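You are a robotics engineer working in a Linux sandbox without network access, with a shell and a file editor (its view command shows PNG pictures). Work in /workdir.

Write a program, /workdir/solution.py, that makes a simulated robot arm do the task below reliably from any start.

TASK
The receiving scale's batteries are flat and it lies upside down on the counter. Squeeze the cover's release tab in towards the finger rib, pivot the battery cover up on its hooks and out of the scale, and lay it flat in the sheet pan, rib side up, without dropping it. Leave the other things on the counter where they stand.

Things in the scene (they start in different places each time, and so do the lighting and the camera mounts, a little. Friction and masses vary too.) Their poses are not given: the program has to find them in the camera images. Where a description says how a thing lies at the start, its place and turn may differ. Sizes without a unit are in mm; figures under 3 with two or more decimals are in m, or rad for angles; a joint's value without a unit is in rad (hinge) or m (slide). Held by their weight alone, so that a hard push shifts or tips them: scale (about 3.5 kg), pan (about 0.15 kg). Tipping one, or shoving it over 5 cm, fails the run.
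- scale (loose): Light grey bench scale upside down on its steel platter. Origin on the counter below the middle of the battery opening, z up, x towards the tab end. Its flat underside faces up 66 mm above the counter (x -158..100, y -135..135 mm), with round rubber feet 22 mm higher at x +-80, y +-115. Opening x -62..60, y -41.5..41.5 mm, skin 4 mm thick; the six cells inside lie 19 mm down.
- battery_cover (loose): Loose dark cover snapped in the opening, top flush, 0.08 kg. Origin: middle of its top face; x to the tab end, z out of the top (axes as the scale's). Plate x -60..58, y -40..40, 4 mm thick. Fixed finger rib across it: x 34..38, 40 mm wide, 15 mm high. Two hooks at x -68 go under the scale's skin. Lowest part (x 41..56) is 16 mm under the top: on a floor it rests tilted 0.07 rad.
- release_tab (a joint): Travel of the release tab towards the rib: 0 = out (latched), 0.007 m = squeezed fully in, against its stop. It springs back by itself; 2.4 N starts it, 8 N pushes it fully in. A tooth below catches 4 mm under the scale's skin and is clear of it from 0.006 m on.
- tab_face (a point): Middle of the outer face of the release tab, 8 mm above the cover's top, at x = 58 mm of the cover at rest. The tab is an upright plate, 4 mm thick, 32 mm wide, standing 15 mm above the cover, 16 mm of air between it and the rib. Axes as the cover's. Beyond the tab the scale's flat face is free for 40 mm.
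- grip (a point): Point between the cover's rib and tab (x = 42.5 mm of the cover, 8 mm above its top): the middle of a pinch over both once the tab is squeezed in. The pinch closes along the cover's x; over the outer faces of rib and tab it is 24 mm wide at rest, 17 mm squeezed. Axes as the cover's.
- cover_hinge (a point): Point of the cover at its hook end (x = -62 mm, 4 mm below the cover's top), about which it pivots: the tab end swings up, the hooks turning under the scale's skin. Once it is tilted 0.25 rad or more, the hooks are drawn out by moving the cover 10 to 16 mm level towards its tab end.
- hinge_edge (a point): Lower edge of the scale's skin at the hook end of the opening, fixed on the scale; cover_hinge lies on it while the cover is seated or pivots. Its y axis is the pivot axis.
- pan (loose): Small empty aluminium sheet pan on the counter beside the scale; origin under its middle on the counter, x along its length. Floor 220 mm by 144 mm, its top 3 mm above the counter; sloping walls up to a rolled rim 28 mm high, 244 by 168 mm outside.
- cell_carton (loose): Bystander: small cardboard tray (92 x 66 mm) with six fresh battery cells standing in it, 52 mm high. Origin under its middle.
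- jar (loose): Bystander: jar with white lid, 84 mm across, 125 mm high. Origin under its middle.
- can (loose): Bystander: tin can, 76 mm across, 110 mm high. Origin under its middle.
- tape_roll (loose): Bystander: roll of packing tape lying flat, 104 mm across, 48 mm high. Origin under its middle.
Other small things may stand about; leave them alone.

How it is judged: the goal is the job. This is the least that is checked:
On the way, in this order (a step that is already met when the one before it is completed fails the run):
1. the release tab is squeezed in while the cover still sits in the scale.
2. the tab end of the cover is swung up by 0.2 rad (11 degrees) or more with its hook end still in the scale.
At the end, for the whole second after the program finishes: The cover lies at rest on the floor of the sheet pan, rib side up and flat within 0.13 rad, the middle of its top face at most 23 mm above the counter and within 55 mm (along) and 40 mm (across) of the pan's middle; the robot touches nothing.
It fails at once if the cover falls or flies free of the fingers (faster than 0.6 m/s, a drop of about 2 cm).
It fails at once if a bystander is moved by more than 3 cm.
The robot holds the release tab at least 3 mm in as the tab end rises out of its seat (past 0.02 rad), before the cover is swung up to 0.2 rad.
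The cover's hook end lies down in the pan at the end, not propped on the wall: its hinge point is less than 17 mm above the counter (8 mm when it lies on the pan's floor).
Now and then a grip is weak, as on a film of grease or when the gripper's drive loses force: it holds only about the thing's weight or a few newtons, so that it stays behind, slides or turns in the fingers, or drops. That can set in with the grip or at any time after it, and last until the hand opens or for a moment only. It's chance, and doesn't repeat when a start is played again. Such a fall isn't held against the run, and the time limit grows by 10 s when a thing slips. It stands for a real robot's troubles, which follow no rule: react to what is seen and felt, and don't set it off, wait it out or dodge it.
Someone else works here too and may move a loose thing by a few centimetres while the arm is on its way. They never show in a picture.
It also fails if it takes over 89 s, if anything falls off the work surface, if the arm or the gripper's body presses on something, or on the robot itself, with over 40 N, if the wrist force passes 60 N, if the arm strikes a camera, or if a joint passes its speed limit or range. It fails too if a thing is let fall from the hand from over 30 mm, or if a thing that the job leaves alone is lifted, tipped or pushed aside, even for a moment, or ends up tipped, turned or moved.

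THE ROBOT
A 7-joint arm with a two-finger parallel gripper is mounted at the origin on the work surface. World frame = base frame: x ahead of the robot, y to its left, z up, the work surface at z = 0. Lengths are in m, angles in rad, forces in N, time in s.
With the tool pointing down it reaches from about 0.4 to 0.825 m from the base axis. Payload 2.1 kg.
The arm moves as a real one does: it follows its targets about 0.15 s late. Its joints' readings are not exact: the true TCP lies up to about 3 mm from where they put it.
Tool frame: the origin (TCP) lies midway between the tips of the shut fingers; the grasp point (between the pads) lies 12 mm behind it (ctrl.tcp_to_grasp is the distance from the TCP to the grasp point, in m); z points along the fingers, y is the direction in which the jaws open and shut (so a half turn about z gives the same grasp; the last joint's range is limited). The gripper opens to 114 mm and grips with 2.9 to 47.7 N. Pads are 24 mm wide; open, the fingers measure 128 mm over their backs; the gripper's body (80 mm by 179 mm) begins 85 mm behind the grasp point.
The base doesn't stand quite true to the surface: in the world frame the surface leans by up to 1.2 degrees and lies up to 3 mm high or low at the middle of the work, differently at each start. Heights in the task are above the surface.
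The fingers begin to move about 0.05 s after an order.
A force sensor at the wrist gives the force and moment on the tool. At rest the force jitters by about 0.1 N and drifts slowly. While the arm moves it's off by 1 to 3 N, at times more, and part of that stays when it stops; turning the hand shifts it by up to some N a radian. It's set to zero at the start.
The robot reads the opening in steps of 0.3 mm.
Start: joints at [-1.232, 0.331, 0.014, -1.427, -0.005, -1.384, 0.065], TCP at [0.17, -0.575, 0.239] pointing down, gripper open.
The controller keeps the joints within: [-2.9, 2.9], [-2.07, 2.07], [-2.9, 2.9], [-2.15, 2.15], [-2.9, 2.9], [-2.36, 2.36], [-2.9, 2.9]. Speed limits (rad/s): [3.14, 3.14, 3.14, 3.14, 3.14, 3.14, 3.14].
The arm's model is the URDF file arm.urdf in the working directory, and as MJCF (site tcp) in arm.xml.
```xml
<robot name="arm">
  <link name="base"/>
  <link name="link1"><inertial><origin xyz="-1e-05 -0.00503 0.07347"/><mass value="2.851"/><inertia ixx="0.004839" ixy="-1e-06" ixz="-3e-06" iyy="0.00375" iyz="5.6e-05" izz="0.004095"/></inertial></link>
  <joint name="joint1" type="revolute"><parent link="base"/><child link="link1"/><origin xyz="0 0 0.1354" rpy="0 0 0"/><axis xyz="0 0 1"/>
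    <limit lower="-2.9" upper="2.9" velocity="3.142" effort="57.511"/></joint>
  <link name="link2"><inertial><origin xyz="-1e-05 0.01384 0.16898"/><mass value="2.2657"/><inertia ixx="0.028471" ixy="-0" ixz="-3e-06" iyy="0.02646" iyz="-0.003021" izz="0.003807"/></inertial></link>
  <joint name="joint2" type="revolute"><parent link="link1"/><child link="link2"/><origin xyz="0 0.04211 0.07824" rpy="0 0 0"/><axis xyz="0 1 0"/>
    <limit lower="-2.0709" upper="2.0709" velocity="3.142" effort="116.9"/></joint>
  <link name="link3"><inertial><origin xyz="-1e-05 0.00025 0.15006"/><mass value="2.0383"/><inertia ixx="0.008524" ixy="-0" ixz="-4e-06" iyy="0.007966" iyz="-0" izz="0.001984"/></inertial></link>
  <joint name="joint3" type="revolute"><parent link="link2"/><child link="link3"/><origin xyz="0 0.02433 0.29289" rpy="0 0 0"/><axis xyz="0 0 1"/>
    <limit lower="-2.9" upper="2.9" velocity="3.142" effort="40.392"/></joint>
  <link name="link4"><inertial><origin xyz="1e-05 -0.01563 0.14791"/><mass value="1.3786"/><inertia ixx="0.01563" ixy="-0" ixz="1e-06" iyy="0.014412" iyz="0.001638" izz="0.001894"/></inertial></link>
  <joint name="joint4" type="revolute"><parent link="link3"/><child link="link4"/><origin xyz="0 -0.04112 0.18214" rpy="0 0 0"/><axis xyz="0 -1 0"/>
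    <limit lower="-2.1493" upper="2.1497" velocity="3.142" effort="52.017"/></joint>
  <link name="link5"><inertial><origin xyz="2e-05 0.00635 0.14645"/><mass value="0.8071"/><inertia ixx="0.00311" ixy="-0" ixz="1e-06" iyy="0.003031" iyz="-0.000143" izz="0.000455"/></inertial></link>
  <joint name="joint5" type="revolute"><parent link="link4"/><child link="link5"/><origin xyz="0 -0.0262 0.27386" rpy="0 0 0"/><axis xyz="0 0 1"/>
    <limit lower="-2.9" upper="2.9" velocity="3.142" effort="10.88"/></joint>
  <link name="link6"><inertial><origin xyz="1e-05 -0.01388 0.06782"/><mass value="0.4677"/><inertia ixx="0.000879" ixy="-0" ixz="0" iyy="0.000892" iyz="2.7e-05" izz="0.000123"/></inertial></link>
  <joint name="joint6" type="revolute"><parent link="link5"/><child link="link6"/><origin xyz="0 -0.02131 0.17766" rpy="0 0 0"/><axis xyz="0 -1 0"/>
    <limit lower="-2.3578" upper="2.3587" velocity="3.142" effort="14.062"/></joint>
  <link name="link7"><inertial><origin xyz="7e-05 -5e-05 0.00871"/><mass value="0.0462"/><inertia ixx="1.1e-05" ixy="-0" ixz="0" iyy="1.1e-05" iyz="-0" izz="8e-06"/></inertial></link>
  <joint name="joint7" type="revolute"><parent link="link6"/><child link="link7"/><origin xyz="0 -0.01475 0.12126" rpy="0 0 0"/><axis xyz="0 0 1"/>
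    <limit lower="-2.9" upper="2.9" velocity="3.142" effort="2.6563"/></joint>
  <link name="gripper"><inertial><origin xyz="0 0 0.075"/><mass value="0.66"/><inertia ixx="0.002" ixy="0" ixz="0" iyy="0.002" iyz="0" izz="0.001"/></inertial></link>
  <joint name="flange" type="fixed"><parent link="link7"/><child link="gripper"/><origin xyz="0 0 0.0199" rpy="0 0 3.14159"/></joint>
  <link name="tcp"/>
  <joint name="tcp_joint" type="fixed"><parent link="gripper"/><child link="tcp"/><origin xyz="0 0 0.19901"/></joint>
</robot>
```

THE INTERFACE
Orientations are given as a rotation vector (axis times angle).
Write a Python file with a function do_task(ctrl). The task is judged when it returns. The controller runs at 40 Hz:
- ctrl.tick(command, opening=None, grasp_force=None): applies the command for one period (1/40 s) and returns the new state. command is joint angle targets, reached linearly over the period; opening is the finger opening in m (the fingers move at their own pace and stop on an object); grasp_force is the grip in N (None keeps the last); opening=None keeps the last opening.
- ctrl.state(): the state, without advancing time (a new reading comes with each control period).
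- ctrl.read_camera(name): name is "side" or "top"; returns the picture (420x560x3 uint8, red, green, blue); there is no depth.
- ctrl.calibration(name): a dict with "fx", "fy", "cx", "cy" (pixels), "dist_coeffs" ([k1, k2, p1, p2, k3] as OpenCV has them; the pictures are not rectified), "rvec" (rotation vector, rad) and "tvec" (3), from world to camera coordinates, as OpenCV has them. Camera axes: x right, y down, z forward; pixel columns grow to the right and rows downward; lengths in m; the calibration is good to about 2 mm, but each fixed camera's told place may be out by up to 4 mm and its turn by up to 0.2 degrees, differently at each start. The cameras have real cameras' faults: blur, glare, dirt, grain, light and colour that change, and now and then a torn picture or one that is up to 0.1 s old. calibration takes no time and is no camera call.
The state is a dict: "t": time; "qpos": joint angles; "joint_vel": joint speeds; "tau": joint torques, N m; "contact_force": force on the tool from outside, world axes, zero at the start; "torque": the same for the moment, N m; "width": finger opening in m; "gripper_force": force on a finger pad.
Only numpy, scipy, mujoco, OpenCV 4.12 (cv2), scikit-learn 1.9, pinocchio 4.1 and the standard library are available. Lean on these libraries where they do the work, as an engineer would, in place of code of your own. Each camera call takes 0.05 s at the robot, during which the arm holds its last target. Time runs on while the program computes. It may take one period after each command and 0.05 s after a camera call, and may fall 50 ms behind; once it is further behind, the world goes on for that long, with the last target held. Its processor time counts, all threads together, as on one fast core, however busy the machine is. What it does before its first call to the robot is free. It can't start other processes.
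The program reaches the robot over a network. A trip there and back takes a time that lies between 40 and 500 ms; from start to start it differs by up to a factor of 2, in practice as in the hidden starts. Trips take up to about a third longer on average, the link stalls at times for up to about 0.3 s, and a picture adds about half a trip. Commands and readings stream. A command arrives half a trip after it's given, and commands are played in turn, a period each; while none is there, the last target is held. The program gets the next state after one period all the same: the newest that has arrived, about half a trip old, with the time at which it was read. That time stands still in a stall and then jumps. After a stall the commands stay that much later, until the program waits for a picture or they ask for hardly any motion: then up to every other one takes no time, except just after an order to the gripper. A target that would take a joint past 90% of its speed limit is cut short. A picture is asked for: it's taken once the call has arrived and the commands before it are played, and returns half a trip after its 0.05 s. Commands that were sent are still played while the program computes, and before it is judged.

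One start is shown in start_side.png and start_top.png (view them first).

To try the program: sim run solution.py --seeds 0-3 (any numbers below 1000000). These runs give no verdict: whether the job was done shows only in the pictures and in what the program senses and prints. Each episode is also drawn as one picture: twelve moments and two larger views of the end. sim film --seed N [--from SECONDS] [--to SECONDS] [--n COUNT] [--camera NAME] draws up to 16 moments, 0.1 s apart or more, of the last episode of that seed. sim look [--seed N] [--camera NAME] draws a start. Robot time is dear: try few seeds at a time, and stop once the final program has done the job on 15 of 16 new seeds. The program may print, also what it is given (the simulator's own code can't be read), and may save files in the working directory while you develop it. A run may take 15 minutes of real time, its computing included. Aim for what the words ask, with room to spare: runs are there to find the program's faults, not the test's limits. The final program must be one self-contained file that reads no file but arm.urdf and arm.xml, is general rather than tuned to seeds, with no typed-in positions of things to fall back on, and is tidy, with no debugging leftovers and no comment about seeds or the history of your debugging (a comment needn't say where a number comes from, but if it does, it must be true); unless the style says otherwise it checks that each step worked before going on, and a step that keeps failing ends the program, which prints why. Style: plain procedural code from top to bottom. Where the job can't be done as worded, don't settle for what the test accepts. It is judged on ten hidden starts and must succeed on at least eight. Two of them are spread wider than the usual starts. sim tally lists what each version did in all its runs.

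View /workdir/start_side.png

View /workdir/start_top.png

```bash
cd /workdir; ls -la; cat arm.xml; sim --help; nproc
```

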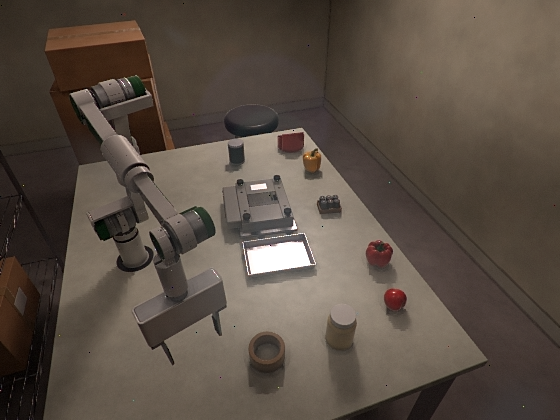

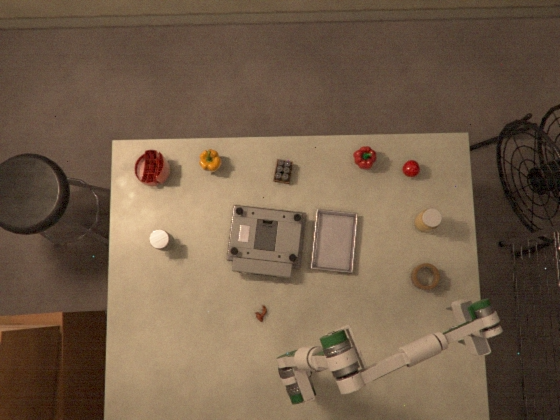

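```text
total 684
drwxr-xr-x  3 agent agent   4096 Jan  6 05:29 .
drwxr-xr-x 23 root  root    4096 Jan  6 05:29 ..
-rw-r--r--  1 agent agent   3466 Jan  1  1970 arm.urdf
-rw-r--r--  1 agent agent   2408 Jan  1  1970 arm.xml
drwxr-xr-x  2 agent agent   4096 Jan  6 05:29 pics
-rw-r--r--  1 agent agent 314641 Jan  1  1970 start_side.png
-rw-r--r--  1 agent agent 360699 Jan  1  1970 start_top.png
<mujoco model="arm">
  <compiler angle="radian" eulerseq="XYZ"/>
  <worldbody>
    <body name="link1" pos="0 0 0.1354" euler="0 0 0">
      <joint name="joint1" axis="0 0 1" range="-2.9 2.9" armature="0.282"/>
      <inertial pos="-1e-05 -0.00503 0.07347" mass="2.851" fullinertia="0.004839 0.00375 0.004095 -1e-06 -3e-06 5.6e-05"/>
      <body name="link2" pos="0 0.04211 0.07824" euler="0 0 0">
        <joint name="joint2" axis="0 1 0" range="-2.0709 2.0709" armature="0.573"/>
        <inertial pos="-1e-05 0.01384 0.16898" mass="2.2657" fullinertia="0.028471 0.02646 0.003807 -0 -3e-06 -0.003021"/>
        <body name="link3" pos="0 0.02433 0.29289" euler="0 0 0">
          <joint name="joint3" axis="0 0 1" range="-2.9 2.9" armature="0.123"/>
          <inertial pos="-1e-05 0.00025 0.15006" mass="2.0383" fullinertia="0.008524 0.007966 0.001984 -0 -4e-06 -0"/>
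          <body name="link4" pos="0 -0.04112 0.18214" euler="0 0 0">
            <joint name="joint4" axis="0 -1 0" range="-2.1493 2.1497" armature="0.134"/>
            <inertial pos="1e-05 -0.01563 0.14791" mass="1.3786" fullinertia="0.01563 0.014412 0.001894 -0 1e-06 0.001638"/>
            <body name="link5" pos="0 -0.0262 0.27386" euler="0 0 0">
              <joint name="joint5" axis="0 0 1" range="-2.9 2.9" armature="0.0207"/>
              <inertial pos="2e-05 0.00635 0.14645" mass="0.8071" fullinertia="0.00311 0.003031 0.000455 -0 1e-06 -0.000143"/>
              <body name="link6" pos="0 -0.02131 0.17766" euler="0 0 0">
                <joint name="joint6" axis="0 -1 0" range="-2.3578 2.3587" armature="0.0204"/>
                <inertial pos="1e-05 -0.01388 0.06782" mass="0.4677" fullinertia="0.000879 0.000892 0.000123 -0 0 2.7e-05"/>
                <body name="link7" pos="0 -0.01475 0.12126" euler="0 0 0">
                  <joint name="joint7" axis="0 0 1" range="-2.9 2.9" armature="0.00213"/>
                  <inertial pos="7e-05 -5e-05 0.00871" mass="0.0462" fullinertia="1.1e-05 1.1e-05 8e-06 -0 0 -0"/>
                  <body name="gripper" pos="0 0 0.0199" euler="0 0 3.14159">
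                    <inertial pos="0 0 0.075" mass="0.66" diaginertia="0.002 0.002 0.001"/>
                    <site name="tcp" pos="0 0 0.19901"/>
                  </body>
                </body>
              </body>
            </body>
          </body>
        </body>
      </body>
    </body>
  </worldbody>
</mujoco>usage: sim [-h] {run,look,film,tally} ...

positional arguments:
  {run,look,film,tally}

options:
  -h, --help            show this help message and exit
4
```

```bash
cd /workdir; for c in run look film tally; do sim $c --help; done; ls pics; python -c "
import cv2
for n,b in (('top',(215,180,375,300)),('side',(200,160,360,280))):
    i=cv2.imread(f'start_{n}.png');cv2.imwrite(f'/tmp/{n}.png',cv2.resize(i[b[1]:b[3],b[0]:b[2]],None,fx=7,fy=7,interpolation=cv2.INTER_CUBIC))
"; python -c "import mujoco,matplotlib;print(mujoco.__version__)"
```

View /tmp/top.png

View /tmp/side.png

```text
usage: sim run [-h] [--seeds SEEDS] [--film] program

positional arguments:
  program

options:
  -h, --help     show this help message and exit
  --seeds SEEDS
  --film
usage: sim look [-h] [--seed SEED] [--camera CAMERA]

options:
  -h, --help       show this help message and exit
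  --seed SEED
  --camera CAMERA
usage: sim film [-h] [--seed SEED] [--from START] [--to STOP] [--n N]
                [--camera CAMERA]

options:
  -h, --help       show this help message and exit
  --seed SEED
  --from START
  --to STOP
  --n N
  --camera CAMERA
usage: sim tally [-h] [program]

positional arguments:
  program

options:
  -h, --help  show this help message and exit
Traceback (most recent call last):
  File "<string>", line 1, in <module>
    import mujoco,matplotlib;print(mujoco.__version__)
    ^^^^^^^^^^^^^^^^^^^^^^^^
ModuleNotFoundError: No module named 'matplotlib'
```

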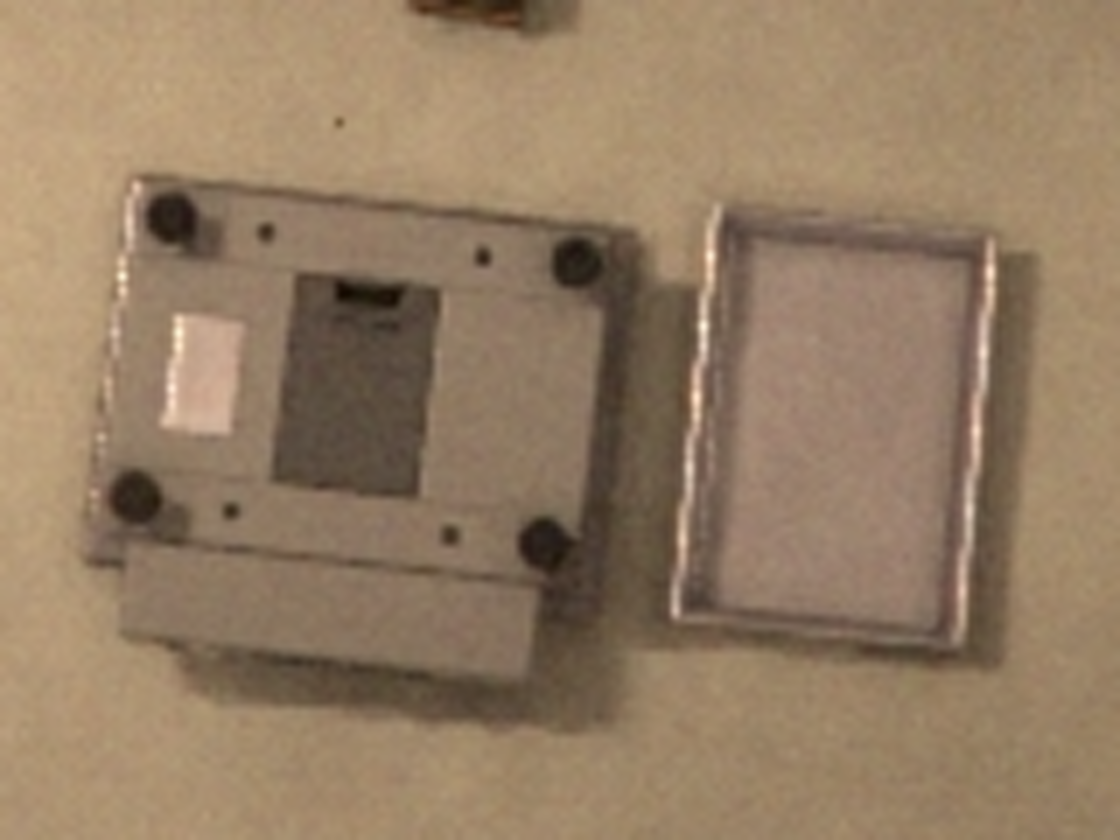

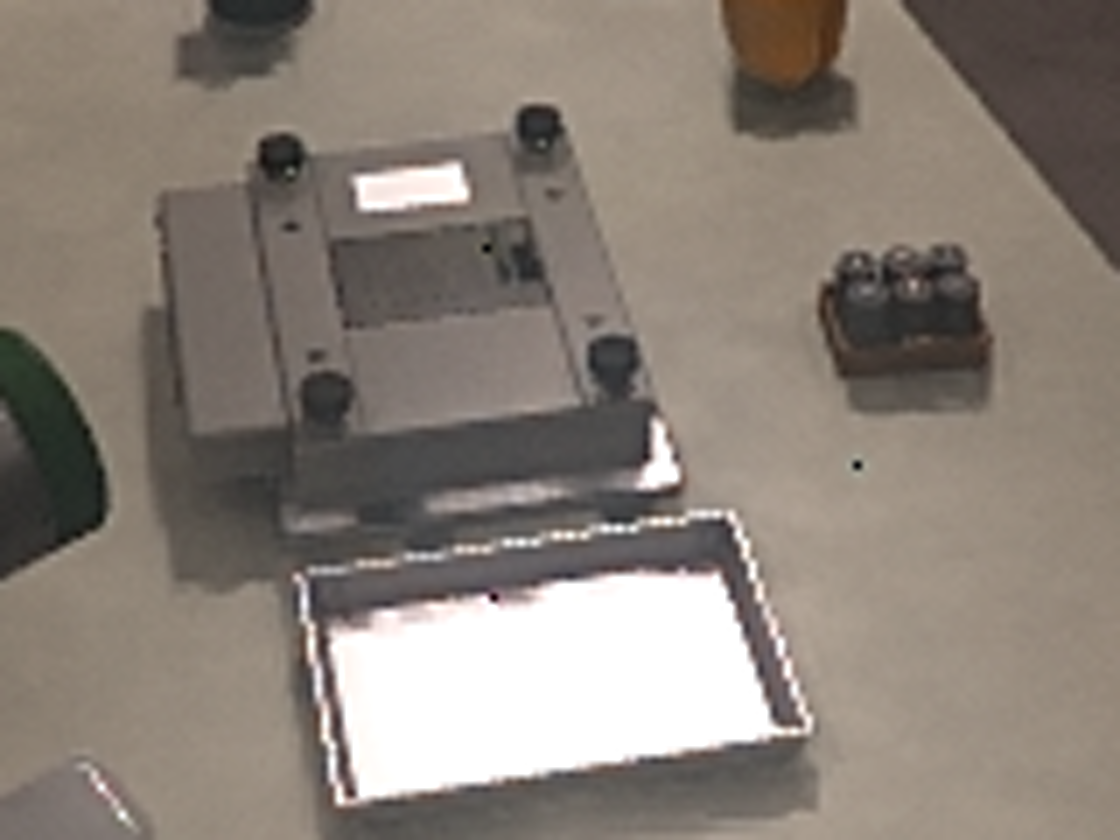

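```bash
cd /workdir; time sim look --seed 1; sim look --seed 2 --camera top; ls -la pics
```

```text
picture: /workdir/pics/look_1.png
picture: /workdir/pics/look_2.png
total 664
drwxr-xr-x 2 agent agent   4096 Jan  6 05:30 .
drwxr-xr-x 3 agent agent   4096 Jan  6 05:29 ..
-rw-r--r-- 1 agent agent 322553 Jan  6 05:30 look_1.png
-rw-r--r-- 1 agent agent 347632 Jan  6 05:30 look_2.png

real	0m5.550s
user	0m0.043s
sys	0m0.011s
```

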